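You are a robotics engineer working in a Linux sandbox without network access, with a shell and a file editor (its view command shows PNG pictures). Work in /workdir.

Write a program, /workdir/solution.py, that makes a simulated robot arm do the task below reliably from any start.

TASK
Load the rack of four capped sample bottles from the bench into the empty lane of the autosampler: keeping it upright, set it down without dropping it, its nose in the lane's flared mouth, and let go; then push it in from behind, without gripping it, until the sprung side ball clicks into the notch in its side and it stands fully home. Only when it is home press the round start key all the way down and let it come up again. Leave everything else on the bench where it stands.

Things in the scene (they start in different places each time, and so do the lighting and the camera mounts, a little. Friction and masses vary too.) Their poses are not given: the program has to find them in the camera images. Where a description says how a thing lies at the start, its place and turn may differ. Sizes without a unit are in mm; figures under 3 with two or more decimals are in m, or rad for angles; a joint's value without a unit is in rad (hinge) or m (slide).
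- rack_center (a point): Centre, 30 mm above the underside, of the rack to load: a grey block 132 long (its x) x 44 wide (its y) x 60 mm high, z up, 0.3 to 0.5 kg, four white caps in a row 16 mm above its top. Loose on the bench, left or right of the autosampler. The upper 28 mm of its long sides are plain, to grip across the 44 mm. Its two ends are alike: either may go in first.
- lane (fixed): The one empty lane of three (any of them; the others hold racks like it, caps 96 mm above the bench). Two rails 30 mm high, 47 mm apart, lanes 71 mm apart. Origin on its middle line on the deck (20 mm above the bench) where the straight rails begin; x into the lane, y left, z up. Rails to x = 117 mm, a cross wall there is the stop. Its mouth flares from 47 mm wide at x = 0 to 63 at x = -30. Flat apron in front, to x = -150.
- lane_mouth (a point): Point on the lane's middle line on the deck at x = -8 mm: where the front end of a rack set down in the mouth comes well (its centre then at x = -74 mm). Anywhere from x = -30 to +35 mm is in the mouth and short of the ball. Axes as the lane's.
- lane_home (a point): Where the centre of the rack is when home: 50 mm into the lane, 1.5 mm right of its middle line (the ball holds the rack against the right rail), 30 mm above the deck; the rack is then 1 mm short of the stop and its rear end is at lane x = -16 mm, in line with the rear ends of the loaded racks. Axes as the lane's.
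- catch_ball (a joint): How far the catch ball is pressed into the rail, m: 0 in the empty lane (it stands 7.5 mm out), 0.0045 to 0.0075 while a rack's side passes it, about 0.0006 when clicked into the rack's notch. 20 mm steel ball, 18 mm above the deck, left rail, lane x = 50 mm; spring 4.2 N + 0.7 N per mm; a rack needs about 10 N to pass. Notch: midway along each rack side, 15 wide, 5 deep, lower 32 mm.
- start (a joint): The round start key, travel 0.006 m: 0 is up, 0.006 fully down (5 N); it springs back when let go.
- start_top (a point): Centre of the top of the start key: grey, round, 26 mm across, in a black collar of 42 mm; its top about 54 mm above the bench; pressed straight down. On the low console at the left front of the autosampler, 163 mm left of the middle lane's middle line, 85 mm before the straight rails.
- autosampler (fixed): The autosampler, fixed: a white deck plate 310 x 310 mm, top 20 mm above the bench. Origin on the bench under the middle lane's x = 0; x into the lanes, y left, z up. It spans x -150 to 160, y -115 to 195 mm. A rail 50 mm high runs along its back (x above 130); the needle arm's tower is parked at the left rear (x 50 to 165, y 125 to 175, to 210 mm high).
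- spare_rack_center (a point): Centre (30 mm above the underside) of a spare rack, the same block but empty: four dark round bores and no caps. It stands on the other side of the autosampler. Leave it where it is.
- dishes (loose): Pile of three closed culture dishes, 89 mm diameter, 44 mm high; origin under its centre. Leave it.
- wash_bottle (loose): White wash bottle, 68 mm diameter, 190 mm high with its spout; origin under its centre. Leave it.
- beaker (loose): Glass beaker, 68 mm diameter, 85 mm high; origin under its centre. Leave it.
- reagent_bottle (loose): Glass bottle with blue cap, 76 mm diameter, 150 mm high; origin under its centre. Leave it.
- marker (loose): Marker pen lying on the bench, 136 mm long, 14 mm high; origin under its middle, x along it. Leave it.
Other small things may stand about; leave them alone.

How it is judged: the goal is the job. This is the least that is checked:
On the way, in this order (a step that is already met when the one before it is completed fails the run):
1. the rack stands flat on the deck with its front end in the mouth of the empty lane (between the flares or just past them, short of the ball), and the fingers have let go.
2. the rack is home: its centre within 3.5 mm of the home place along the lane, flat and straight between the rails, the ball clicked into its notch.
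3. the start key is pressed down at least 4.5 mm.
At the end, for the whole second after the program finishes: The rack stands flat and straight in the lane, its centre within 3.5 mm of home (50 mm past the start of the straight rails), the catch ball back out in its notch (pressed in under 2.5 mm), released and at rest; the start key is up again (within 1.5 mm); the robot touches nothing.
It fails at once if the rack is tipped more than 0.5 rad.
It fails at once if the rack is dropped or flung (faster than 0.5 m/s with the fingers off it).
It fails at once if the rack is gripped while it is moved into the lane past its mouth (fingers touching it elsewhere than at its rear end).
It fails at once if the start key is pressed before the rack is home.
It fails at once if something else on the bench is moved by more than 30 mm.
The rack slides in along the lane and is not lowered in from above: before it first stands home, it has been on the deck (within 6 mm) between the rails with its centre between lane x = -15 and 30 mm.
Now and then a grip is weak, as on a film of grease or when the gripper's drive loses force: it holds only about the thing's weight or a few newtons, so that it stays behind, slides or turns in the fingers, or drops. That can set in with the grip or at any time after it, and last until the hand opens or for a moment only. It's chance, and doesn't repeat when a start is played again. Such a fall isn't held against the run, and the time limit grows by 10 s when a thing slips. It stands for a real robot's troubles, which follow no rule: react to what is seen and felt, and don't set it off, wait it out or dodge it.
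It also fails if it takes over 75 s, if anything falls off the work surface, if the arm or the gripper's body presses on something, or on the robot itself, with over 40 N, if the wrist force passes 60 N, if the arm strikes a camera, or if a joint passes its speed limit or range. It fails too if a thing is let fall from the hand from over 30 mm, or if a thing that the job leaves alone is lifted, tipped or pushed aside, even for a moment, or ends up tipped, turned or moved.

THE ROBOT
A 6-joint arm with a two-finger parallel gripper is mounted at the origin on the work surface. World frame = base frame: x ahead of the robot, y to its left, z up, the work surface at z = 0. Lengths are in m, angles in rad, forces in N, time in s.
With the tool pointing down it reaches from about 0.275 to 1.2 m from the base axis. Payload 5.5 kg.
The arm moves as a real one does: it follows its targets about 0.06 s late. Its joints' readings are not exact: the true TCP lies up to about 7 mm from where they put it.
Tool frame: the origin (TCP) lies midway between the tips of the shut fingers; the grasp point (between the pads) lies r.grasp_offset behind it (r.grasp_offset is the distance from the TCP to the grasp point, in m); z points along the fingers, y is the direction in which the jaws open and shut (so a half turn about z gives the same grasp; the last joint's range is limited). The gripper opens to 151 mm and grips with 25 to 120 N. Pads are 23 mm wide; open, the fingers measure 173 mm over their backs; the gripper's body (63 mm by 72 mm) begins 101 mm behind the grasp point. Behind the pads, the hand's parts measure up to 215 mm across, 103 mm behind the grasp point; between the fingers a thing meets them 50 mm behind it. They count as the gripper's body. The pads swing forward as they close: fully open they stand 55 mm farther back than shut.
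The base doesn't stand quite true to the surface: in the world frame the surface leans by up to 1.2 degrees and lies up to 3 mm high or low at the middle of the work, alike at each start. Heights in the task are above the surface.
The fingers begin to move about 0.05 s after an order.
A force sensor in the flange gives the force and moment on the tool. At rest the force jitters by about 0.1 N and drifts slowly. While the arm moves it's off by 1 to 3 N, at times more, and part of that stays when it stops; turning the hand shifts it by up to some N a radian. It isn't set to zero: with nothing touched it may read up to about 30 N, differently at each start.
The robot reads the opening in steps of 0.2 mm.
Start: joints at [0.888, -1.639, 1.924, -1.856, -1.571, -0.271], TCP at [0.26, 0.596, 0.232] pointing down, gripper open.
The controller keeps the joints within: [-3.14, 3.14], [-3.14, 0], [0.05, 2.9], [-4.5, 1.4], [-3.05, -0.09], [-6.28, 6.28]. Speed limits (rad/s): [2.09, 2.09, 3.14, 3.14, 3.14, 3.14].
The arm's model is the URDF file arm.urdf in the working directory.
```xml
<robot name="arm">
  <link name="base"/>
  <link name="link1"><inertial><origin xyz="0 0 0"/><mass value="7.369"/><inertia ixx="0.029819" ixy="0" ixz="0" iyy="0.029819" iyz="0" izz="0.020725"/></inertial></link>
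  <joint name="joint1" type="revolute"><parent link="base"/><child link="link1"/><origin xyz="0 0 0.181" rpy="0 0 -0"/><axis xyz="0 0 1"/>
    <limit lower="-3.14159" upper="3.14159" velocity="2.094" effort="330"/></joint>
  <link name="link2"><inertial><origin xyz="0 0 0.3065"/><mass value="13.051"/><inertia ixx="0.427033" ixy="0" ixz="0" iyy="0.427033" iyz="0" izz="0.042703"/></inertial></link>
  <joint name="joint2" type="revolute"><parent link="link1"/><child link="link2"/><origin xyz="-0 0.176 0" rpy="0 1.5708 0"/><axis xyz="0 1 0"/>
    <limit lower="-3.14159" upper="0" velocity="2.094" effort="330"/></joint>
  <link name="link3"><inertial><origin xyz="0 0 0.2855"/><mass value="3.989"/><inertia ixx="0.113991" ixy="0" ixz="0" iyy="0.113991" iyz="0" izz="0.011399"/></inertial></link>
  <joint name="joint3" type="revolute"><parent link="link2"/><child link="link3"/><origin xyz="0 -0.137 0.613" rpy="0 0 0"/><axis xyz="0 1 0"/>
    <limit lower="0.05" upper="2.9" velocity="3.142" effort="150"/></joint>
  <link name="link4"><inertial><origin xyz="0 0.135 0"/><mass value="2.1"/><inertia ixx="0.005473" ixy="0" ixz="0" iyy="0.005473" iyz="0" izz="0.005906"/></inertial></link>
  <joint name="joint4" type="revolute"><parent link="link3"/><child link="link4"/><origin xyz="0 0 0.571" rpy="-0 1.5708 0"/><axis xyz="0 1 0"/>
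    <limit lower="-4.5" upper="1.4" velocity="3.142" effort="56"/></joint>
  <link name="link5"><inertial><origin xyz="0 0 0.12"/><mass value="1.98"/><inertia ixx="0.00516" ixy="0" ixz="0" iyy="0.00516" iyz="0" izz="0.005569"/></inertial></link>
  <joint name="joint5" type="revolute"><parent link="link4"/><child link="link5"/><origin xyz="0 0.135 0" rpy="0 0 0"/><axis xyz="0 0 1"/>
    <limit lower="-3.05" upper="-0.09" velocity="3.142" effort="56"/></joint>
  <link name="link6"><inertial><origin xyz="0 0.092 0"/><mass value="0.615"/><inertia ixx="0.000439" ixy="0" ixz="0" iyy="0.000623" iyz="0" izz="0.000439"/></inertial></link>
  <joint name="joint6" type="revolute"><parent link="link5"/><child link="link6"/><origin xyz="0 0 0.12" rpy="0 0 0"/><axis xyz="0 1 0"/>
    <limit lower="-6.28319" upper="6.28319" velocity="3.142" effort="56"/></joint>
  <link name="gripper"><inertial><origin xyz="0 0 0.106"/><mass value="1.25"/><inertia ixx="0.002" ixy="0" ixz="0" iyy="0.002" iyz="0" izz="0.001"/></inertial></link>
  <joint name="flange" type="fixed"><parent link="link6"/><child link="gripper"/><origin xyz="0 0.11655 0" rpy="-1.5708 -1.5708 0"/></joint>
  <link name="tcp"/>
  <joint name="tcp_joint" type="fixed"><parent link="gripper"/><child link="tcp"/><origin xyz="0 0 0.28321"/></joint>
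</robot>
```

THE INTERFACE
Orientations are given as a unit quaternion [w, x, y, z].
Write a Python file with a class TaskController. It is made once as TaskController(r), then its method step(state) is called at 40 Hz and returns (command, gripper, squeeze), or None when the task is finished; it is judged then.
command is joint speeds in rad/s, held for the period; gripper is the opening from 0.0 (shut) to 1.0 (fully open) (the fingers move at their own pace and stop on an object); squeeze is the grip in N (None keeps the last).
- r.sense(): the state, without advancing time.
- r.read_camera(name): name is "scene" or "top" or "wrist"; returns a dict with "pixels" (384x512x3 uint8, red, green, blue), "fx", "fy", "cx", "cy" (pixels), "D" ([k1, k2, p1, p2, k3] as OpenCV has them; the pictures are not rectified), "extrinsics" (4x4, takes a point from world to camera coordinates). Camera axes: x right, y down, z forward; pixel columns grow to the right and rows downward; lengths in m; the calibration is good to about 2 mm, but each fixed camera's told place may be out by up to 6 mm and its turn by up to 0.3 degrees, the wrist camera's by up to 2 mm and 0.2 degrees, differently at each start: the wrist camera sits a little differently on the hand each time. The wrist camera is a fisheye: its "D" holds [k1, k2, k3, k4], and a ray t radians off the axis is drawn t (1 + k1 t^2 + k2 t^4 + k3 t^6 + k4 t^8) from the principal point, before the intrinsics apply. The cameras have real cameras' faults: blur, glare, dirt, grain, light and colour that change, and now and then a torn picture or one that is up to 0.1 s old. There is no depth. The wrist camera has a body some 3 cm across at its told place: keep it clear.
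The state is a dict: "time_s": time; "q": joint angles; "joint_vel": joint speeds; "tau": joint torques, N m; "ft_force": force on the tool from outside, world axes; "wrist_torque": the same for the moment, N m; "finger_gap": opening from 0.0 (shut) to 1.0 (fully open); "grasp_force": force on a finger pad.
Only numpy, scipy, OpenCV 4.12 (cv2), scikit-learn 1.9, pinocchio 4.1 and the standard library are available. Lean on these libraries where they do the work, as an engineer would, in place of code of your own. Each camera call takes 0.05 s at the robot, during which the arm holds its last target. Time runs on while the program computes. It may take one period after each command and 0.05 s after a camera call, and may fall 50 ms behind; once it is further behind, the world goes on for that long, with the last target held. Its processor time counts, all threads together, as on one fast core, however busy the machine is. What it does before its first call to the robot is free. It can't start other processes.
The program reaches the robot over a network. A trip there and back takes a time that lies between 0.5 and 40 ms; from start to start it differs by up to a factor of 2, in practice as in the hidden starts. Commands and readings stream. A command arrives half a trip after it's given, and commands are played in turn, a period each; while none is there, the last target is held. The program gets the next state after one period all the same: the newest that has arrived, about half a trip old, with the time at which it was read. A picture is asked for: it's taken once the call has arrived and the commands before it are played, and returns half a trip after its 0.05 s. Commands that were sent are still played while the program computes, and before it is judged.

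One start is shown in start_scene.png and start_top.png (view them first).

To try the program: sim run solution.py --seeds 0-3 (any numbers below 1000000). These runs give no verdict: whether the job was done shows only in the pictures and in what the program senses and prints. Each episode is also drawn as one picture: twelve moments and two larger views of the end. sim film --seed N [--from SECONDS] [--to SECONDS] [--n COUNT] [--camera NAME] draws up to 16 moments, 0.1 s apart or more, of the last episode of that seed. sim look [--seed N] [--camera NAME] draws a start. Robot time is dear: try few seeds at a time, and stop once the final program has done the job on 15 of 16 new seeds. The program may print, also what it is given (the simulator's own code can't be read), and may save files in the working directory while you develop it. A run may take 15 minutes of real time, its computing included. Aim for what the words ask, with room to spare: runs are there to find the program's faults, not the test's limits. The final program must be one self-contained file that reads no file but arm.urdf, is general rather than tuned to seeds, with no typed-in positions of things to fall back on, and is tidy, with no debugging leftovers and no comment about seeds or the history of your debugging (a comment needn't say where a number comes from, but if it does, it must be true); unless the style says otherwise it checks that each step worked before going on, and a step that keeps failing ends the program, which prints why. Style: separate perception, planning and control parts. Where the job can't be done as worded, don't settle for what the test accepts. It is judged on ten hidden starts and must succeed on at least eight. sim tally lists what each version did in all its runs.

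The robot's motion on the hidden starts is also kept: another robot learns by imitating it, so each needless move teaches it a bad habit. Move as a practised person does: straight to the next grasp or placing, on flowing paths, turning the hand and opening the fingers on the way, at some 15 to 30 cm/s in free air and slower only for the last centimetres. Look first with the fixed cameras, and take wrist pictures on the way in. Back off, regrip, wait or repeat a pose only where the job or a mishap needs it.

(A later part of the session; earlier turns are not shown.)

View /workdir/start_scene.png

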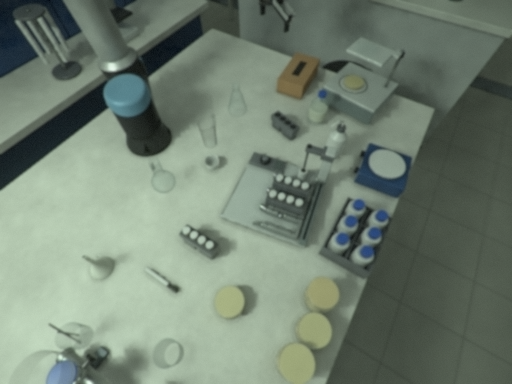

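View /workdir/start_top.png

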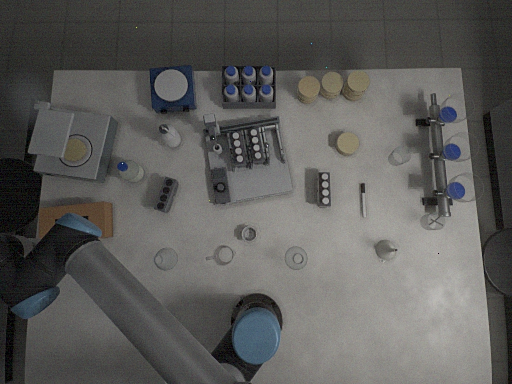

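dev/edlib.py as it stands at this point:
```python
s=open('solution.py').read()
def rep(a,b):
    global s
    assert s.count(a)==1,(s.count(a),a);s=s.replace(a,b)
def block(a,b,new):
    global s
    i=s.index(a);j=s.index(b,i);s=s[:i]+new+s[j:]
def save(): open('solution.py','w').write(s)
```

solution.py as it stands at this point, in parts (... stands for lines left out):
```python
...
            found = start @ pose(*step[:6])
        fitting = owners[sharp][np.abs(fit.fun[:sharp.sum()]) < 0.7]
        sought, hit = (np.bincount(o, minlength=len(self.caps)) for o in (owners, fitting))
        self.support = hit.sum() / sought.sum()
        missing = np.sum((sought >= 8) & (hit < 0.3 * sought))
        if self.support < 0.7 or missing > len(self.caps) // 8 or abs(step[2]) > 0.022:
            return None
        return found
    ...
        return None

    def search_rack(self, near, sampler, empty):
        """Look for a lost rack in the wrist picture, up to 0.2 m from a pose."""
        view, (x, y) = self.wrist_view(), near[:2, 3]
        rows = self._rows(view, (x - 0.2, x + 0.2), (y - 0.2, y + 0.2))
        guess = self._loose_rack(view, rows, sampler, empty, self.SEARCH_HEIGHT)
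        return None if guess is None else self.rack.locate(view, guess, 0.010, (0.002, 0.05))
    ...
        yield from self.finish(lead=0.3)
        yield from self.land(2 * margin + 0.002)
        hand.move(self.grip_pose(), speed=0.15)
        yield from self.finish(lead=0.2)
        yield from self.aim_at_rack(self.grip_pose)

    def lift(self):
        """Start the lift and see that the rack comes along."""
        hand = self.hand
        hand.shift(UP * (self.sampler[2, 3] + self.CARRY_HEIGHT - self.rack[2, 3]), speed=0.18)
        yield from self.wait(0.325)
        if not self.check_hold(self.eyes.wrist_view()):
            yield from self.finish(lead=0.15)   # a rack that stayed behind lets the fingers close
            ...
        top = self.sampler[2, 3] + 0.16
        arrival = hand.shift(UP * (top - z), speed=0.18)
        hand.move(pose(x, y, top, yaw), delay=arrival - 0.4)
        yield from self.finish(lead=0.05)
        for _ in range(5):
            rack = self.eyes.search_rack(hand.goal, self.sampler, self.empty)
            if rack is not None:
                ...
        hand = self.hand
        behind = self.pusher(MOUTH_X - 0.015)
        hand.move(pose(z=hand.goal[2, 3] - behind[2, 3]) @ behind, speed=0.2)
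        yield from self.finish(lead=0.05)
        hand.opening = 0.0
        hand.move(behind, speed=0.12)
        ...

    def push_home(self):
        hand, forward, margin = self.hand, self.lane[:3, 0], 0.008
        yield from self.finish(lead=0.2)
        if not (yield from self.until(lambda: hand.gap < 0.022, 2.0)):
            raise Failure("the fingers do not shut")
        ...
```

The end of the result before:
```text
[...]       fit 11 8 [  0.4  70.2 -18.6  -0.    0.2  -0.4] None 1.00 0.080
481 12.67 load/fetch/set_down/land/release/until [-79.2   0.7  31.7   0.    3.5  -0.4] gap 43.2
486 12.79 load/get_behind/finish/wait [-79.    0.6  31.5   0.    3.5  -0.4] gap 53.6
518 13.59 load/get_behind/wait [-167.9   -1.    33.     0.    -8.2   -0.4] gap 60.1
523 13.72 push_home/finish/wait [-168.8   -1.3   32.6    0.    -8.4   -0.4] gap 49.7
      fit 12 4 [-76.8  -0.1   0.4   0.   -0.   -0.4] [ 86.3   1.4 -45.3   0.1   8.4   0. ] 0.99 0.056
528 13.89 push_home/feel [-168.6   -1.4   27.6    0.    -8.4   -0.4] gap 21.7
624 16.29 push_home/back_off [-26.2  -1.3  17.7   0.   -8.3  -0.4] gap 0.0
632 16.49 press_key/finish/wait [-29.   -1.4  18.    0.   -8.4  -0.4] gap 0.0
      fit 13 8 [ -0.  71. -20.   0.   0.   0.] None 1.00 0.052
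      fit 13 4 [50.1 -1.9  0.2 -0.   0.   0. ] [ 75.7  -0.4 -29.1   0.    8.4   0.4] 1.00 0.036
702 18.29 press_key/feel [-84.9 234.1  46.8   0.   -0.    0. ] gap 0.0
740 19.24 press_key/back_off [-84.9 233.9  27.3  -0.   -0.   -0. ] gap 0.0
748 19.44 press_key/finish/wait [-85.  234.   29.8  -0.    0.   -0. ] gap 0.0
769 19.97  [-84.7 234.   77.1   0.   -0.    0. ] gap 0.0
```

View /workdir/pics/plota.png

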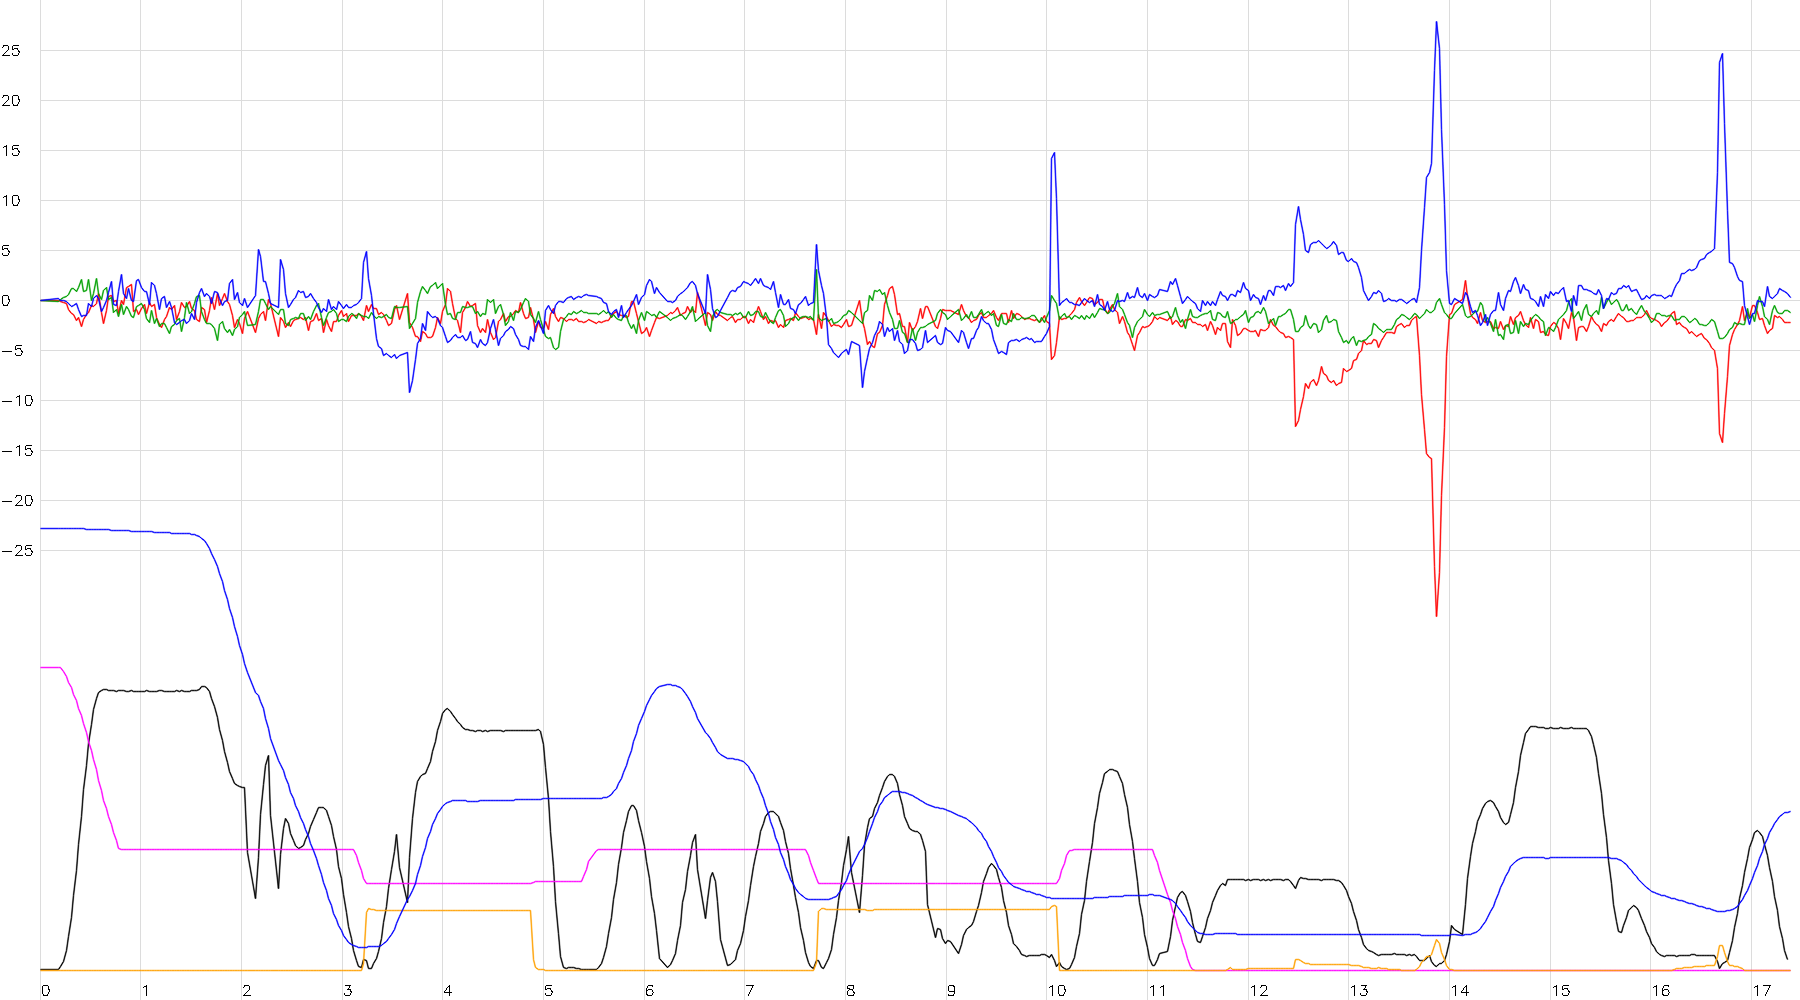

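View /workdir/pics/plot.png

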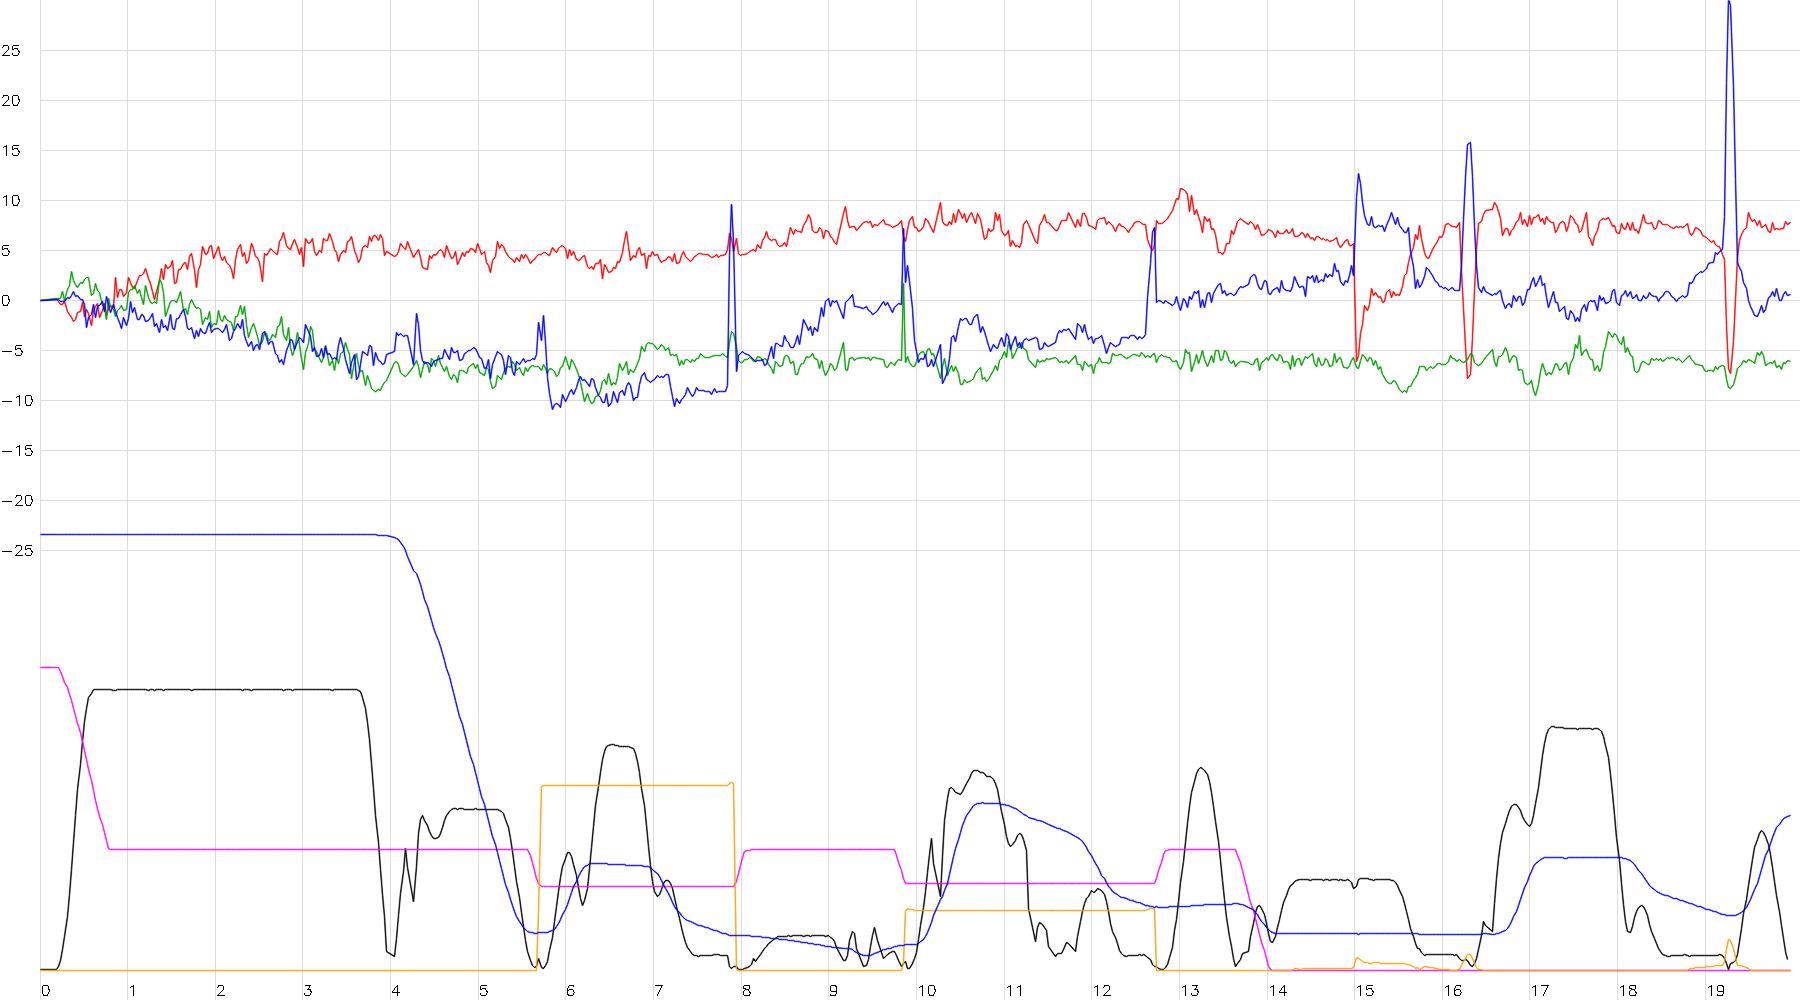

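```bash
cd /workdir; cat > dev/ed8.py <<'E'
from edlib import *
rep("self.wait(0.325)","self.wait(0.375)")
rep("up to 0.2 m from a pose","up to 0.3 m from a pose")
rep("(x - 0.2, x + 0.2), (y - 0.2, y + 0.2)","(x - 0.3, x + 0.3), (y - 0.3, y + 0.3)")
rep("        self.support = hit.sum() / sought.sum()\n","")
rep("self.support < 0.7 or","hit.sum() < 0.7 * sought.sum() or")
rep('''        yield from self.finish(lead=0.2)
        yield from self.aim_at_rack(self.grip_pose)''','''        yield from self.finish(lead=0.05)
        yield from self.aim_at_rack(self.grip_pose)''')
save()
E
PYTHONPATH=dev python3 dev/ed8.py; cat solution.py | sed -n '1,460p'
```

```bash
cd /workdir; sed -n '460,1000p' solution.py
```

```text
"""Load a rack of capped bottles into the autosampler's empty lane and press the start key.

Perception: the white caps give the poses of the rack and of the autosampler.
Control:    overlapping Cartesian strokes, turned into joint speeds.
Planning:   the job, written as a generator that advances one control period at a time.

Poses are 4x4 matrices, lengths are in m. The "hand" frame is the tool frame turned half
round its x axis: with the fingers down, z is up and x points to the wrist camera's side.
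"""
import itertools
from collections import deque

import cv2
import numpy as np
import pinocchio as pin
from scipy.optimize import least_squares
from scipy.spatial import cKDTree

cv2.setNumThreads(1)

# Rack (origin: middle of its underside).
RACK_LENGTH, RACK_WIDTH, RACK_HEIGHT = 0.132, 0.044, 0.060
CAP_TOP, CAP_WALL, CAP_PITCH, CAP_RADIUS = 0.076, 0.011, 0.031, 0.0121

# Autosampler (origin: on the bench, under the start of the middle lane's straight rails).
DECK = 0.020
DECK_MIDDLE_Y, DECK_HALF_WIDTH = 0.040, 0.155
LANE_PITCH = 0.071
HOME_X, HOME_Y = 0.050, -0.0015     # centre of a loaded rack in its lane
MOUTH_X = -0.077                    # centre of a rack with its nose in the mouth
APRON_X = -0.114                    # centre of a rack whose nose clears all the flares
STOP_GAP = 0.001
KEY = np.array([-0.085, 0.163, 0.054])
KEY_TRAVEL = 0.006

# Robot.
PERIOD = 0.025
MAX_GAP = 0.151
PAD_HALF_WIDTH = 0.0115
JOINT_SPEED_LIMITS = np.array([2.09, 2.09, 3.14, 3.14, 3.14, 3.14])
WRIST_TO_TCP = 0.400
SHOULDER_OFFSET = 0.174             # of the wrist, to the left of the arm's plane
# Turning the base to the right swings the shoulder housing round to the front, where tall
# glassware stands. The base stops short of that, and the hand leans to make up the reach.
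BASE_LIMIT = -0.79


class Failure(Exception):
    """The job cannot go on."""


class Slip(Exception):
    """The rack is not held as it should be."""


def pose(x=0.0, y=0.0, z=0.0, yaw=0.0, pitch=0.0, roll=0.0):
    T = np.eye(4)
    T[:3, :3] = pin.rpy.rpyToMatrix(roll, pitch, yaw)
    T[:3, 3] = x, y, z
    return T


def coords(T):
    """x, y, z, yaw, pitch, roll of a pose."""
    return np.r_[T[:3, 3], pin.rpy.matrixToRpy(T[:3, :3])[::-1]]


def relative(frame, T):
    return np.linalg.solve(frame, T)


def transform(T, points):
    return points @ T[:3, :3].T + T[:3, 3]


def distance(A, B):
    return np.linalg.norm(A[:3, 3] - B[:3, 3])


def grid(xs, ys, z=0.0):
    X, Y = np.meshgrid(xs, ys, indexing="ij")
    return np.dstack([X, Y, np.full_like(X, z)])


def lane_pose(sampler, lane):
    """Frame of a lane (1 left, 0 middle, -1 right), on the deck."""
    return sampler @ pose(y=lane * LANE_PITCH, z=DECK)


# ---------------------------------------------------------------------------- perception

class View:
    """A calibrated picture whose brightness can be sampled at world points."""

    def __init__(self, shot, fisheye=False):
        self.gray = cv2.cvtColor(shot["pixels"], cv2.COLOR_RGB2GRAY).astype(np.float32)
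        self.focal = np.array([shot["fx"], shot["fy"]])
        self.centre = np.array([shot["cx"], shot["cy"]])
        self.distortion = np.asarray(shot["D"], float)
        self.extrinsics = np.asarray(shot["extrinsics"], float)
        self.camera = np.linalg.inv(self.extrinsics)
        self.eye = self.camera[:3, 3]
        self.fisheye = fisheye

    def project(self, points):
        """Pixels of an (..., 3) array of points."""
        p = transform(self.extrinsics, points.reshape(-1, 3))
        x, y = p[:, :2].T / np.maximum(p[:, 2], 1e-3)
        r2 = x * x + y * y + 1e-12
        if self.fisheye:
            t = np.arctan(np.sqrt(r2))
            gain = t / np.sqrt(r2) * np.polyval([*self.distortion[::-1], 1.0], t * t)
            x, y = x * gain, y * gain
        else:
            k1, k2, p1, p2, k3 = self.distortion
            gain = np.polyval([k3, k2, k1, 1.0], r2)
            x, y = (x * gain + 2 * p1 * x * y + p2 * (r2 + 2 * x * x),
                    y * gain + 2 * p2 * x * y + p1 * (r2 + 2 * y * y))
        return (np.c_[x, y] * self.focal + self.centre).reshape(*points.shape[:-1], 2)

    def shows(self, points):
        pixels = self.project(points)
        return np.all((pixels > 4) & (pixels < np.array(self.gray.shape[::-1]) - 5), axis=-1)

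    def sample(self, points):
        """Brightness at an (n, m, 3) array of points."""
        return cv2.remap(self.gray, self.project(points).astype(np.float32), None,
                         cv2.INTER_LINEAR, borderMode=cv2.BORDER_REPLICATE)

    def slide_to_height(self, T, z):
        """Move a pose along its line of sight to height z."""
        moved, ray = T.copy(), T[:3, 3] - self.eye
        moved[:3, 3] = self.eye + ray * (z - self.eye[2]) / ray[2]
        return moved


class CapPattern:
    """Rows of four caps on a rigid thing; finds that thing's pose in a picture.

    Only the far part of each cap's top rim is used: on the near side the white wall shows.
    """

    CELL = 0.002
    RIM_POINTS = 32
    RIM_STEP = 0.00025

    def __init__(self, row_ys, cap_frame):
        self.cap_frame = cap_frame
        self.caps = np.array([((i - 1.5) * CAP_PITCH, y, 0.0) for y in row_ys for i in range(4)])
        self.row_ys = np.array(row_ys)
        self.half = np.round((np.abs(self.caps[:, :2]).max(0) + 0.026) / self.CELL).astype(int)
        self.cells = self._window(0)
        self.beyond_rim = self._beyond_rim(self.cells)
        angles = np.linspace(0, 2 * np.pi, self.RIM_POINTS, endpoint=False)
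        self.normals = np.tile(np.c_[np.cos(angles), np.sin(angles), 0 * angles], (len(self.caps), 1))
        self.owners = np.repeat(np.arange(len(self.caps)), self.RIM_POINTS)

    def likeness(self, view, cap_pose):
        """Correlation of the picture with bright discs at this pose of the cap tops."""
        near = self.beyond_rim < 0.007
        discs = np.clip(0.5 - self.beyond_rim / 0.004, 0, 1)
        return np.corrcoef(view.sample(transform(cap_pose, self.cells))[near], discs[near])[0, 1]

    def locate(self, view, guess, reach, tilt_doubt=(0.012, 0.012)):
        """Pose within `reach` of the guess, or None. tilt_doubt: the guess's roll, pitch."""
        guess = guess @ self.cap_frame
        found = self._fit(view, self._match(view, guess, reach), tilt_doubt)
        if found is None:       # glare can mislead the coarse match and still leave the rims
            found = self._fit(view, guess, tilt_doubt)
        return None if found is None else found @ np.linalg.inv(self.cap_frame)

    def _fit(self, view, start, tilt_doubt):
        """Pose of the cap tops that fits the rims near `start`; None if too few of them agree."""
        found, step = start, np.zeros(7)
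        for span in (0.004, 0.003, 0.002):
            owners, sharp, rays = self._rims(view, found, span)
            if sharp.sum() < 20:
                return None
            fit = least_squares(self._misfit, step, loss="soft_l1", f_scale=0.3, max_nfev=5,
                                x_scale=[0.001] * 3 + [0.02] * 3 + [0.001], ftol=0.01,
                                args=(start, view.eye, rays[sharp], self.caps[owners[sharp], :2], tilt_doubt))
            step = fit.x
            found = start @ pose(*step[:6])
        fitting = owners[sharp][np.abs(fit.fun[:sharp.sum()]) < 0.7]
        sought, hit = (np.bincount(o, minlength=len(self.caps)) for o in (owners, fitting))
        missing = np.sum((sought >= 8) & (hit < 0.3 * sought))
        if hit.sum() < 0.7 * sought.sum() or missing > len(self.caps) // 8 or abs(step[2]) > 0.022:
            return None
        return found

    def _window(self, margin):
        return grid(*(np.arange(-n, n + 1) * self.CELL for n in self.half + margin))

    def _beyond_rim(self, points):
        """Distance of points from the nearest cap's outline, seen from above; negative inside."""
        along = np.abs(np.abs(np.abs(points[..., 0]) - CAP_PITCH) - CAP_PITCH / 2)
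        return np.hypot(along, self._beside_row(points)) - CAP_RADIUS

    def _beside_row(self, points):
        return np.abs(points[..., 1:2] - self.row_ys).min(-1)

    def _backdrop(self, eye, points):
        """Whether sight lines through points of the caps' plane go on to a cap wall, to a block."""
        def below(depth):
            return points + (points - eye) * depth / eye[2]
        wall = np.minimum(self._beyond_rim(below(CAP_WALL)), self._beyond_rim(below(CAP_WALL / 2))) < 0
        top = below(CAP_TOP - RACK_HEIGHT)
        block = (np.abs(top[..., 0]) < RACK_LENGTH / 2) & (self._beside_row(top) < RACK_WIDTH / 2)
        return wall, block

    def _match(self, view, guess, reach):
        """Shift and turn, in the plane of the caps, that best fits white caps on dark blocks."""
        wall, block = self._backdrop(transform(np.linalg.inv(guess), view.eye), self.cells)
        shown = view.shows(transform(guess, self.cells))
        bright, dark = (self.beyond_rim < 0) & shown, (self.beyond_rim > 0) & block & ~wall & shown
        template = (bright / max(bright.sum(), 1) - dark / max(dark.sum(), 1)).astype(np.float32)
        margin = round(reach / self.CELL)
        window, matches = self._window(margin), []
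        for turn in (0.0, -0.045, 0.045):
            turned = guess @ pose(yaw=turn)
            image = np.log(view.sample(transform(turned, window)) + 8)
            scores = cv2.matchTemplate(image, template, cv2.TM_CCORR)
            _, score, _, (j, i) = cv2.minMaxLoc(scores)
            matches.append((score, turned @ pose((i - margin) * self.CELL, (j - margin) * self.CELL)))
        return max(matches, key=lambda m: m[0])[1]

    def _rims(self, view, cap_pose, span):
        """For each rim point in plain sight: its cap, whether an edge was found, the ray to that."""
        eye = transform(np.linalg.inv(cap_pose), view.eye)
        rims = self.caps[self.owners] + CAP_RADIUS * self.normals
        wall, block = self._backdrop(eye, rims + 0.001 * self.normals)
        plain = block & ~wall & view.shows(transform(cap_pose, rims))
        plain &= np.sum((eye - rims) * self.normals, axis=1) < 0.06 * eye[2]
        if not plain.any():
            return self.owners[plain], plain[plain], rims[plain]
        offsets = np.arange(-span, span + 1e-6, self.RIM_STEP)
        spokes = transform(cap_pose, rims[plain, None] + self.normals[plain, None] * offsets[:, None])
        fall = -np.gradient(cv2.GaussianBlur(view.sample(spokes), (7, 1), 1.5), axis=1)
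        edge, steepest = fall.argmax(1), fall.max(1)
        sharp = (edge > 1) & (edge < len(offsets) - 2) & (steepest > 0.3 * np.median(steepest))
        return self.owners[plain], sharp, spokes[np.arange(len(edge)), edge] - view.eye

    @staticmethod
    def _misfit(step, start, eye, rays, centres, tilt_doubt):
        """Rim errors in mm for a pose step and a change of radius, then weak priors on both."""
        T = start @ pose(*step[:6])
        eye, rays = (eye - T[:3, 3]) @ T[:3, :3], rays @ T[:3, :3]
        hits = eye[:2] - rays[:, :2] * (eye[2] / rays[:, 2:]) - centres
        rims = np.hypot(hits[:, 0], hits[:, 1]) - CAP_RADIUS - step[6]
        priors = step[[2, 5, 4, 6]] / (0.02, *tilt_doubt, 0.0004)
        return np.concatenate([1000 * rims, 0.3 * priors])


class Perception:
    """Finds the rack and the autosampler: roughly from afar, finely from the wrist."""

    SEARCH_HEIGHT = CAP_TOP + DECK / 2

    def __init__(self, robot):
        self.robot = robot
        self.rack = CapPattern([0.0], pose(z=CAP_TOP))
        self.loaded = {
            empty: CapPattern([k * LANE_PITCH for k in (-1, 0, 1) if k != empty],
                              pose(HOME_X, HOME_Y, DECK + CAP_TOP))
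            for empty in (-1, 0, 1)}
        self.hand_in_camera = None

    def wrist_view(self):
        return View(self.robot.read_camera("wrist"), fisheye=True)

    def learn_mount(self, hand):
        """Note where the wrist camera sits on the hand; the arm must be still."""
        self.hand_in_camera = self.wrist_view().extrinsics @ hand

    def survey(self):
        """(rack, autosampler, empty lane) from the fixed cameras, or None."""
        views = [View(self.robot.read_camera(name)) for name in ("top", "scene")]
        machine = rack = None
        for view in views:
            rows = self._rows(view, (0.2, 0.95), (-0.6, 0.6))
            machine = machine or self._machine(view, rows, views)
            if machine and rack is None:
                rack = self._loose_rack(view, rows, *machine, CAP_TOP)
            if rack is not None:
                return rack, *machine
        return None

    def search_rack(self, near, sampler, empty):
        """Look for a lost rack in the wrist picture, up to 0.3 m from a pose."""
        view, (x, y) = self.wrist_view(), near[:2, 3]
        rows = self._rows(view, (x - 0.3, x + 0.3), (y - 0.3, y + 0.3))
        guess = self._loose_rack(view, rows, sampler, empty, self.SEARCH_HEIGHT)
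        return None if guess is None else self.rack.locate(view, guess, 0.010, (0.002, 0.05))

    def rack_in_hand(self, view, expected):
        """Pose of the held rack in the hand frame, or None. The pads fix its roll."""
        hand = view.camera @ self.hand_in_camera
        rack = self.rack.locate(view, hand @ expected, 0.014, tilt_doubt=(0.002, 0.04))
        return None if rack is None else relative(hand, rack)

    def _rows(self, view, x_range, y_range, cell=0.003):
        """Poses of the rows of four caps in a region, clearest first."""
        points = grid(np.arange(*x_range, cell), np.arange(*y_range, cell), self.SEARCH_HEIGHT)
        image = np.log(view.sample(points) + 8)
        blobs = (cv2.GaussianBlur(image, (0, 0), 0.006 / cell)
                 - cv2.GaussianBlur(image, (0, 0), 0.013 / cell))
        spots = points[(blobs == cv2.dilate(blobs, np.ones((5, 5)))) & (blobs > 0.03)]
        tree, candidates = cKDTree(spots), []
        for i, j in tree.query_pairs(3 * CAP_PITCH + 0.009):
            span = spots[j] - spots[i]
            if np.linalg.norm(span) < 3 * CAP_PITCH - 0.009:
                continue
            miss, inner = tree.query([spots[i] + span / 3, spots[j] - span / 3])
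            if miss.max() < 0.006:
                row = pose(*spots[[i, j, *inner]].mean(0), np.arctan2(span[1], span[0]))
                candidates.append((self.rack.likeness(view, row), row))
        rows = []
        for likeness, row in sorted(candidates, key=lambda c: -c[0]):
            if likeness > 0.6 and all(distance(row, other) > 0.045 for other in rows):
                rows.append(row)
        return rows

    def _machine(self, view, rows, views):
        """(autosampler, empty lane): two rows abreast, and the dark console where it belongs."""
        options = []
        rows = [view.slide_to_height(row, DECK + CAP_TOP) for row in rows]
        for right, left in itertools.permutations(rows, 2):
            across = (left - right)[:3, 3]
            width = np.linalg.norm(across)
            if max(abs(across @ row[:3, 0]) for row in (right, left)) > 0.15 * width:
                continue
            between = pose(*(left + right)[:2, 3] / 2, 0, np.arctan2(-across[0], across[1]))
            for empty, lanes_apart in ((-1, 1), (0, 2), (1, 1)):
                if abs(width - lanes_apart * LANE_PITCH) < 0.008:
                    sampler = between @ pose(-HOME_X, empty * LANE_PITCH / 2 - HOME_Y)
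                    options.append((sum(self._console_contrast(v, sampler) for v in views), sampler, empty))
        contrast, sampler, empty = max(options, key=lambda o: o[0], default=(0.0, None, None))
        return (sampler, empty) if contrast > 0.3 else None

    @staticmethod
    def _console_contrast(view, sampler):
        """Log of how much brighter the apron is than the console beside it."""
        def brightness(y, z):
            patch = grid(np.linspace(-0.13, -0.06, 8), np.linspace(y - 0.012, y + 0.012, 4), z)
            return np.log(view.sample(transform(sampler, patch)).mean() + 1)
        return min(brightness(0.09, DECK), brightness(0.0, DECK)) - brightness(KEY[1], 0.045)

    @staticmethod
    def _loose_rack(view, rows, sampler, empty, cap_height):
        """The clearest row that is not a loaded rack, facing the way the lanes do."""
        loaded = [lane_pose(sampler, k) @ pose(HOME_X, HOME_Y, CAP_TOP) for k in (-1, 0, 1) if k != empty]
        for row in rows:
            if all(distance(row, other) > 0.05 for other in loaded):
                turn = np.pi if row[:3, 0] @ sampler[:3, 0] < 0 else 0.0
                return view.slide_to_height(row, cap_height) @ pose(z=-CAP_TOP, yaw=turn)
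        return None


# ------------------------------------------------------------------------------- control

class Hand:
    """Moves the hand along a sum of smooth strokes, and reports what it feels."""

    FLIP = pose(roll=np.pi)
    RAMP = 0.4          # s to get up to speed
    TURN_SPEED = 0.9    # rad/s

    def __init__(self):
        self.model = pin.buildModelFromUrdf("arm.urdf")
        self.data = self.model.createData()
        self.tcp = self.model.getFrameId("tcp")
        self.state = self.joints = self.target = None
        self.steps = np.zeros((0, 6))   # change of the target's coords in each coming period
        self.forces = deque(maxlen=60)
        self.pad_forces = deque(maxlen=2)
        self.opening = MAX_GAP
        self.squeeze = None

    def update(self, state):
        self.state = state
        self.forces.append(np.asarray(state["ft_force"], float))
        self.pad_forces.append(state["grasp_force"])
        if self.joints is None:
            self.joints = np.array(state["q"], float)
            self.target = coords(self.pose)

    def command(self):
        """Joint speeds, opening and squeeze for this period."""
        if len(self.steps):
            self.target, self.steps = self.target + self.steps[0], self.steps[1:]
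        speeds = (self._solve(pose(*self.target) @ self.FLIP) - self.joints) / PERIOD
        speeds /= max(1.0, np.max(np.abs(speeds) / (0.8 * JOINT_SPEED_LIMITS)))
        self.joints = self.joints + speeds * PERIOD
        return speeds, self.opening / MAX_GAP, self.squeeze

    @property
    def pose(self):
        return self._tool(np.asarray(self.state["q"], float)) @ self.FLIP

    @property
    def goal(self):
        """Pose in which the planned strokes end."""
        return pose(*(self.target + self.steps.sum(0)))

    @property
    def time_left(self):
        return len(self.steps) * PERIOD

    @property
    def gap(self):
        return self.state["finger_gap"] * MAX_GAP

    @property
    def empty(self):
        return max(self.pad_forces) < 0.8 or self.gap < 0.015

    @property
    def force(self):
        return self.forces[-1]

    @property
    def steady_force(self):
        return np.mean(list(self.forces)[-6:], axis=0)

    @property
    def idle_force(self):
        """The sensor's slowly wandering reading when nothing is touched."""
        return np.median(self.forces, axis=0)

    def duration(self, length, speed):
        """Time for a stroke of this length; short ones do not get up to speed."""
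        cruise = length / speed
        return cruise + self.RAMP if cruise > self.RAMP else max(2 * np.sqrt(cruise * self.RAMP), 0.2)

    def move(self, goal, speed=0.2, delay=0.0, duration=None, ramp=RAMP):
        """Add a stroke that takes the present goal to a new one. Returns the time until it ends."""
        change = coords(goal) - coords(self.goal)
        change[3] = (change[3] + np.pi) % (2 * np.pi) - np.pi
        if duration is None:
            duration = max(self.duration(np.linalg.norm(change[:3]), speed),
                           self.duration(np.linalg.norm(change[3:]), self.TURN_SPEED))
        first, count = round(max(delay, 0.0) / PERIOD), max(round(duration / PERIOD), 1)
        t = (np.arange(count) + 0.5) * PERIOD
        rise = np.clip(np.minimum(t, t[::-1]) / min(ramp, duration / 2), 0, 1)
        profile = 1 - np.cos(np.pi * rise)
        self.steps = np.pad(self.steps, ((0, max(first + count - len(self.steps), 0)), (0, 0)))
        self.steps[first:first + count] += np.outer(profile / profile.sum(), change)
        return (first + count) * PERIOD

    def shift(self, offset, **timing):
        """Add a stroke by a world offset."""
        return self.move(pose(*offset) @ self.goal, **timing)

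    def brake(self, duration=0.0):
        """Drop the planned strokes, fading out over the given time."""
        self.steps = self.steps[:round(duration / PERIOD)]
        self.steps *= np.linspace(1, 0, len(self.steps) + 2)[1:-1, None]

    def _tool(self, joints):
        pin.framesForwardKinematics(self.model, self.data, joints)
```

```text
        pin.framesForwardKinematics(self.model, self.data, joints)
        return self.data.oMf[self.tcp].homogeneous

    def _solve(self, tool):
        """Joints for a tool pose. At the base's limit the position is kept and the hand leans."""
        joints, weights = self.joints.copy(), np.repeat([100.0, 1.0], 3)
        for _ in range(2):
            now = self._tool(joints)
            error = np.r_[tool[:3, 3] - now[:3, 3], pin.log3(tool[:3, :3] @ now[:3, :3].T)]
            jacobian = pin.computeFrameJacobian(self.model, self.data, joints, self.tcp,
                                                pin.LOCAL_WORLD_ALIGNED)
            step = np.linalg.solve(jacobian, error)
            if joints[0] + step[0] < BASE_LIMIT:
                step[0] = BASE_LIMIT - joints[0]
                step[1:] = np.linalg.lstsq(weights[:, None] * jacobian[:, 1:],
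                                           weights * (error - jacobian[:, 0] * step[0]), rcond=None)[0]
            joints += step
        return np.clip(joints, self.model.lowerPositionLimit + 0.02, self.model.upperPositionLimit - 0.02)


# ------------------------------------------------------------------------------ planning

UP = np.array([0.0, 0.0, 1.0])
PAD_HEIGHT = 0.051      # middle of the pads on the rack: they meet only its plain upper sides
PAD_TO_TCP = 0.021      # with the fingers a rack's width apart
MAX_LOADING_LEAN = 0.5  # leaning more, the hand would crowd the loaded racks and the tower


def within_base_limit(hand):
    wrist = hand[:3, 3] + WRIST_TO_TCP * hand[:3, 2]
    base = np.arctan2(wrist[1], wrist[0]) - np.arcsin(SHOULDER_OFFSET / np.hypot(*wrist[:2]))
    return base > BASE_LIMIT + 0.008


def choose_grip(rack):
    """Hand pose in the rack's frame: as upright and as central as the base's limit allows.

    Leaning about the jaw axis leaves the pads flat on the rack's sides.
    """
    options = [(0.0, lean) for lean in np.linspace(0, MAX_LOADING_LEAN, 51)]
    options += [(ahead, MAX_LOADING_LEAN) for ahead in np.linspace(0, 0.045, 16)]
    options += [(0.045, lean) for lean in np.linspace(MAX_LOADING_LEAN, 0.95, 46)]
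    for ahead, lean in options:
        grip = pose(ahead, 0, PAD_HEIGHT, pitch=lean) @ pose(z=-PAD_TO_TCP)
        if within_base_limit(rack @ grip):
            return grip
    raise Failure("the rack cannot be reached without swinging the shoulder into the glassware")


def lean_of(grip):
    return coords(grip)[4]


class Job:
    """The steps of the job. Each is a generator that yields once per control period."""

    TRIES = 4
    OPEN_GAP = 0.060            # no wider than needed: bottles may stand close to the rack
    CARRY_HEIGHT = 0.074        # of the rack's underside: clears the start key
    PUSH_HEIGHT = 0.016         # above the deck: level with the ball, so the rack stays flat
    PUSH_LEAN = -0.15           # only the fingertips meet the rack
    CREEP_SPEED = 0.015
    BUMP_FORCE = 25.0

    def __init__(self, hand, eyes):
        self.hand, self.eyes = hand, eyes
        self.rack = self.sampler = self.empty = None
        self.grip = None        # hand in the rack's frame, as planned
        self.held = None        # rack in the hand frame as last seen, while it is carried

    @property
    def lane(self):
        return lane_pose(self.sampler, self.empty)

    def beside_deck(self, T):
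        """How far a pose lies to either side of the autosampler; negative over it."""
        return abs(relative(self.sampler, T)[1, 3] - DECK_MIDDLE_Y) - DECK_HALF_WIDTH

    def run(self):
        yield from self.survey()
        yield from self.reach()
        yield from self.load()
        yield from self.push_home()
        yield from self.press_key()

    # Waiting, feeling and looking

    def watch_grip(self):
        hand = self.hand
        if self.held is None:
            return
        if hand.empty or abs(hand.gap - RACK_WIDTH) > 0.005:
            raise Slip("it left the fingers")
        # Near the autosampler the apron is the best place to put it, so carry on there.
        if hand.pad_forces[-1] < 10.0 and self.beside_deck(hand.pose) > 0.065:
            raise Slip("the grip went slack")

    def wait(self, seconds):
        """Let the planned strokes run for a time, watching the grip and for bumps."""
        for _ in range(round(seconds / PERIOD)):
            yield
            self.watch_grip()
            if np.linalg.norm(self.hand.force - self.hand.idle_force) > self.BUMP_FORCE:
                raise Failure("the hand ran into something")

    def finish(self, lead=0.0):
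        """Wait until the planned strokes have only `lead` seconds left."""
        yield from self.wait(self.hand.time_left - lead)

    def until(self, condition, timeout):
        """Wait for a condition. True if it came in time."""
        for _ in range(round(timeout / PERIOD)):
            if condition():
                return True
            yield
        return condition()

    def feel(self, direction, travel, force):
        """Creep on from the planned strokes until resisted by `force`. True if that happened.

        During the planned strokes, where the sensor is less steady, twice the force is needed.
        """
        hand, rest = self.hand, self.hand.steady_force
        creep_time = travel / self.CREEP_SPEED + 0.1
        hand.shift(direction * travel, delay=hand.time_left - 0.15, duration=creep_time, ramp=0.1)
        while hand.time_left:
            yield
            self.watch_grip()
            if (rest - hand.force) @ direction > force * (2 if hand.time_left > creep_time else 1):
                hand.brake()
                lead = (hand.goal - hand.pose)[:3, 3] @ direction   # the arm follows late
                hand.shift(-0.6 * lead * direction, duration=2 * PERIOD)
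                return True
        return False

    def back_off(self, offset):
        """Start away from a contact and wait until it is undone."""
        self.hand.shift(offset, speed=0.15)
        for _ in range(round(0.2 / PERIOD)):
            yield

    def sight(self, what, locate, steer, tolerance):
        """Take wrist pictures on the move, steering by them, until two agree. Returns the pose."""
        earlier = []
        for _ in range(8):
            found = locate(self.eyes.wrist_view())
            if found is not None:
                caps = found @ pose(z=CAP_TOP)
                if any(distance(caps, other) < tolerance for other in earlier):
                    return found
                earlier.append(caps)
                steer(found)
            yield from self.wait(0.175)
        raise Failure(f"the wrist camera cannot make out {what}")

    # Fetching the rack

    def survey(self):
        self.eyes.learn_mount(self.hand.pose)
        for _ in range(5):
            found = self.eyes.survey()
            if found:
                self.rack, self.sampler, self.empty = found
                return
            yield
        raise Failure("the fixed cameras do not show the rack and an autosampler with one empty lane")

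    def reach(self):
        """Cross high above the glassware and come down over the rack."""
        hand, hover = self.hand, self.hover_pose()
        drop = hand.goal[2, 3] - hover[2, 3]
        hand.opening = self.OPEN_GAP
        arrival = hand.move(pose(z=drop) @ hover, speed=0.28)
        sinking = hand.duration(abs(drop), 0.18)
        hand.move(hover, duration=sinking, delay=arrival - min(0.55, sinking - 0.45))
        yield from self.finish(lead=0.5)
        rough = self.rack
        yield from self.aim_at_rack(self.hover_pose)
        self.sampler = pose(*(self.rack - rough)[:3, 3]) @ self.sampler   # both share the camera's error

    def grip_pose(self):
        self.grip = choose_grip(self.rack)
        return self.rack @ self.grip

    def hover_pose(self):
        """Over the grip and clear of the caps; higher if leaning, for a steeper view of them."""
        grip = self.grip_pose()
        return pose(z=0.07 + 0.1 * lean_of(self.grip)) @ grip

    def aim_at_rack(self, destination):
        """Sight the rack, keeping the hand headed for the pose that destination() gives."""
        guess = self.rack

        def locate(view):
            return self.eyes.rack.locate(view, guess, 0.036, tilt_doubt=(0.002, 0.008))

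        def steer(rack):
            self.rack = rack
            self.hand.move(destination(), speed=0.15)
        self.rack = yield from self.sight("the rack", locate, steer, 0.005)

    def load(self):
        """Bring the rack to stand in the lane's mouth and get behind it, whatever slips."""
        placed = False
        for _ in range(self.TRIES):
            try:
                if not placed:
                    yield from self.fetch()
                yield from self.get_behind()
                if (yield from self.stands_in_mouth()):
                    return
                print("the rack does not stand in the mouth")
            except Slip as slip:
                print(f"the rack slipped: {slip}")
                yield from self.let_down()
            placed = yield from self.find_again()
        raise Failure("the rack could not be brought into the lane's mouth")

    def fetch(self):
        yield from self.grasp()
        if lean_of(self.grip) > MAX_LOADING_LEAN + 0.005:
            yield from self.bring_nearer()
            yield from self.grasp()
        yield from self.lift()
        yield from self.carry()
        yield from self.set_down()

    def grasp(self):
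        hand = self.hand
        hand.move(self.grip_pose(), speed=0.16, delay=hand.time_left - 0.4)
        yield from self.finish(lead=0.1)
        hand.opening, hand.squeeze = 0.0, 28.0  # light enough to slide if the rack lands hard
        yield from self.until(lambda: hand.gap < RACK_WIDTH + 0.001, 1.0)
        yield from self.until(lambda: hand.pad_forces[-1] > 0.8 * hand.squeeze, 0.2)
        if abs(hand.gap - RACK_WIDTH) > 0.005:
            raise Slip("the fingers did not close on its sides")
        self.held = np.linalg.inv(self.grip)

    def bring_nearer(self):
        """Stand the rack beside the apron, where it can be gripped with the hand upright."""
        hand, height, margin = self.hand, 0.035, 0.008
        place = self.sampler @ pose(-0.10, -0.18)
        place[2, 3] = self.rack[2, 3]
        hand.squeeze = 90.0     # it is held well off its centre
        hand.shift(UP * height, speed=0.15)
        yield from self.finish(lead=0.25)
        arrival = hand.move(self.hand_for(pose(z=height) @ place), speed=0.22)
        hand.shift(UP * (margin - height), speed=0.12, delay=arrival - 0.3)
        yield from self.finish(lead=0.3)
        yield from self.land(2 * margin + 0.002)
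        hand.move(self.grip_pose(), speed=0.15)
        yield from self.finish(lead=0.05)
        yield from self.aim_at_rack(self.grip_pose)

    def lift(self):
        """Start the lift and see that the rack comes along."""
        hand = self.hand
        hand.shift(UP * (self.sampler[2, 3] + self.CARRY_HEIGHT - self.rack[2, 3]), speed=0.18)
        yield from self.wait(0.375)
        if not self.check_hold(self.eyes.wrist_view()):
            yield from self.finish(lead=0.15)   # a rack that stayed behind lets the fingers close
            self.check_hold(self.eyes.wrist_view())
        _, _, rise, _, pitch, _ = coords(self.grip @ self.held)
        if rise < -0.008 or abs(pitch) > 0.1:
            raise Slip("it stayed behind or turned in the fingers")

    def check_hold(self, view):
        """Update the rack's pose in the hand. False if the picture does not show it."""
        held = self.eyes.rack_in_hand(view, self.held)
        if held is not None:
            self.held = held
        return held is not None

    def hand_for(self, rack):
        return rack @ np.linalg.inv(self.held)

    def over_mouth(self, height):
        return self.hand_for(self.lane @ pose(MOUTH_X, 0, height))

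    def carry(self):
        """Carry the rack in front of the loaded lanes and round to the mouth of the empty one."""
        hand, left, speed = self.hand, self.sampler[:3, 1], 0.2
        corner = self.hand_for(self.lane @ pose(APRON_X, 0, self.CARRY_HEIGHT - DECK))
        way = (corner - hand.goal)[:3, 3]
        sideways, along = way @ left, way @ self.sampler[:3, 0]
        crossing, lining_up = hand.duration(np.hypot(sideways, along), speed), hand.duration(abs(along), speed)
        # The rack must be in line with the apron before it comes abreast of the autosampler.
        room = self.beside_deck(self.rack) - 0.03
        free_time = max(room, 0.0) / speed + hand.RAMP
        hand.move(pose(*(-sideways * left)) @ corner, duration=max(lining_up, min(free_time, crossing)))
        hand.move(corner, duration=crossing, delay=lining_up - free_time if along < -0.02 else 0.0)
        hand.move(self.over_mouth(0.046), speed=0.2, delay=hand.time_left - 0.35)
        yield from self.finish(lead=0.15)

    def set_down(self):
        """Sight the lane, and lower the rack with its nose between the flares."""
        hand, guess, hold_seen = self.hand, self.sampler, []

        def locate(view):
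            hold_seen.append(self.check_hold(view))
            return self.eyes.loaded[self.empty].locate(view, guess, 0.016)

        def steer(sampler):
            self.sampler = sampler
            hand.move(self.over_mouth(0.036), speed=0.1)
        self.sampler = yield from self.sight("the lanes", locate, steer, 0.003)
        margin = 0.007 if any(hold_seen) else 0.025     # unseen, it may hang lower than thought
        hand.move(self.over_mouth(margin), speed=0.13, delay=hand.time_left - 0.4)
        yield from self.land(margin + 0.010)

    def land(self, travel):
        """Feel for the rack to be borne, and let go. In a weak grip it slides up unfelt."""
        yield from self.feel(-UP, travel, 6.0)
        yield from self.release()

    def release(self):
        hand = self.hand
        if self.held is not None:
            self.rack, self.held = hand.pose @ self.held, None
        hand.opening = self.OPEN_GAP
        if not (yield from self.until(lambda: hand.gap > RACK_WIDTH + 0.008, 2.0)):
            raise Failure("the fingers do not open")

    # After a slip

    def let_down(self):
        """Stop; if the rack still hangs in the fingers, lower it until it stands; open."""
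        hand = self.hand
        self.held = None
        hand.brake(0.15)
        hand.shift(UP * max(hand.pose[2, 3] - hand.goal[2, 3], 0.0), duration=0.1)  # sink no further
        yield from self.until(lambda: hand.gap < 0.015, 0.35)
        if hand.empty:
            yield from self.release()
        else:
            floor = self.sampler[2, 3] + (DECK if self.beside_deck(hand.goal) < 0 else 0.0)
            height = (hand.goal @ np.linalg.inv(self.grip))[2, 3] - floor
            yield from self.land(max(height, 0.0) + 0.004)

    def find_again(self):
        """Find the rack and come over it. True if it turns out to stand in the lane's mouth."""
        hand = self.hand
        hand.opening = self.OPEN_GAP
        yield from self.finish()
        rack = self.eyes.rack.locate(self.eyes.wrist_view(), self.rack, 0.014, (0.002, 0.02))
        if rack is None or not self.between_fingers(rack):
            rack = yield from self.search()
        self.rack = rack
        placed = self.confirm_in_mouth()
        if not placed and not self.between_fingers(rack):
            hand.move(self.hover_pose())
            yield from self.finish(lead=0.25)
            yield from self.aim_at_rack(self.hover_pose)
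        return placed

    def between_fingers(self, rack):
        x, y, z, yaw, _, _ = coords(relative(rack, self.hand.goal))
        return abs(x) < 0.05 and abs(y) < 0.004 and z < 0.11 and abs(yaw) < 0.06

    def search(self):
        """Rise for a wider view and look for the rack around the hand."""
        hand = self.hand
        x, y, z, yaw, _, _ = coords(hand.goal)
        top = self.sampler[2, 3] + 0.16
        arrival = hand.shift(UP * (top - z), speed=0.18)
        hand.move(pose(x, y, top, yaw), delay=arrival - 0.4)
        yield from self.finish(lead=0.05)
        for _ in range(5):
            rack = self.eyes.search_rack(hand.goal, self.sampler, self.empty)
            if rack is not None:
                return rack
            yield from self.wait(0.1)
        raise Failure("the rack is not seen standing upright")

    def confirm_in_mouth(self):
        if distance(self.rack, self.lane @ pose(MOUTH_X)) > 0.03:
            return False
        sampler = self.eyes.loaded[self.empty].locate(self.eyes.wrist_view(), self.sampler, 0.016)
        if sampler is None:
            return False
        self.sampler = sampler
        return self.in_mouth(self.rack)

    # Pushing it home

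    def pusher(self, rack_x):
        """Hand pose with the shut fingertips at the rear end of a rack centred at lane x."""
        return self.lane @ pose(rack_x - RACK_LENGTH / 2 - PAD_HALF_WIDTH, HOME_Y / 2,
                                self.PUSH_HEIGHT, pitch=self.PUSH_LEAN)

    def in_lane(self, rack):
        """Coords of a rack in the lane, taken at the level of the caps, where it was measured."""
        caps = pose(z=CAP_TOP)
        return coords(relative(self.lane @ caps, rack @ caps))

    def in_mouth(self, rack):
        x, y, z, yaw, pitch, _ = self.in_lane(rack)
        nose_x, nose_y = x + RACK_LENGTH / 2, y + yaw * RACK_LENGTH / 2
        return (-0.022 < nose_x < 0.03 and abs(nose_y) < 0.007 and abs(yaw) < 0.1
                and abs(z) < 0.008 and abs(pitch) < 0.07)

    def locate_in_lane(self, view, x):
        return self.eyes.rack.locate(view, self.lane @ pose(x), 0.024, tilt_doubt=(0.002, 0.015))

    def get_behind(self):
        """Draw the open fingers back along the rack; past its end, start to shut and lower them."""
        hand = self.hand
        behind = self.pusher(MOUTH_X - 0.015)
        hand.move(pose(z=hand.goal[2, 3] - behind[2, 3]) @ behind, speed=0.2)
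        yield from self.finish(lead=0.05)
        hand.opening = 0.0
        hand.move(behind, speed=0.12)
        yield from self.wait(0.125)

    def stands_in_mouth(self):
        for _ in range(3):
            rack = self.locate_in_lane(self.eyes.wrist_view(), MOUTH_X)
            if rack is not None and self.in_mouth(rack):
                return True
            yield from self.wait(0.1)
        return False

    def shortfall(self):
        """How far the rack stands behind the loaded racks, all seen in one picture."""
        for _ in range(5):
            view = self.eyes.wrist_view()
            sampler = self.eyes.loaded[self.empty].locate(view, self.sampler, 0.014)
            if sampler is not None:
                self.sampler = sampler
                rack = self.locate_in_lane(view, HOME_X)
                if rack is not None:
                    x, _, z, _, pitch, _ = self.in_lane(rack)
                    if abs(z) < 0.007 and abs(pitch) < 0.06:
                        return HOME_X - x
            yield from self.wait(0.1)
        raise Failure("the rack is not seen standing flat at the end of the lane")

    def push_home(self):
        hand, forward, margin = self.hand, self.lane[:3, 0], 0.008
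        yield from self.finish(lead=0.2)
        if not (yield from self.until(lambda: hand.gap < 0.022, 2.0)):
            raise Failure("the fingers do not shut")
        for _ in range(self.TRIES):
            hand.move(self.pusher(HOME_X + STOP_GAP - margin), speed=0.09)
            yield from self.feel(forward, margin + 0.007, 14.0)
            yield from self.back_off(-0.03 * forward)
            short = yield from self.shortfall()
            if short < 0.002:
                return
            print(f"the rack stands {1000 * short:.1f} mm short of home; pushing again")
        raise Failure("the rack does not go home")

    # The start key

    def press_key(self):
        hand, up, margin = self.hand, self.sampler[:3, 2], 0.005
        over_key = self.sampler @ pose(*KEY) @ pose(z=0.022)
        sideways = self.sampler[:3, 1] * (KEY[1] - relative(self.sampler, hand.goal)[1, 3])
        hand.move(pose(*-sideways) @ over_key, speed=0.2)
        arrival = hand.move(over_key, speed=0.24, delay=0.25)
        hand.move(self.sampler @ pose(*KEY) @ pose(z=margin), speed=0.1, delay=arrival - 0.2)
        yield from self.finish(lead=0.2)
        pressed = yield from self.feel(-up, margin + KEY_TRAVEL + 0.008, 9.0)
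        yield from self.back_off(0.05 * up)
        yield from self.finish()
        if not pressed:
            raise Failure("the start key was not felt to bottom out")


class TaskController:
    def __init__(self, r):
        self.hand = Hand()
        self.job = Job(self.hand, Perception(r))
        self.steps = self.job.run()

    def step(self, state):
        self.hand.update(state)
        try:
            next(self.steps)
        except StopIteration:
            print("done: the rack is home and the start key has been pressed")
            return None
        except Failure as failure:
            print(f"giving up: {failure}")
            return None
        return self.hand.command()
```

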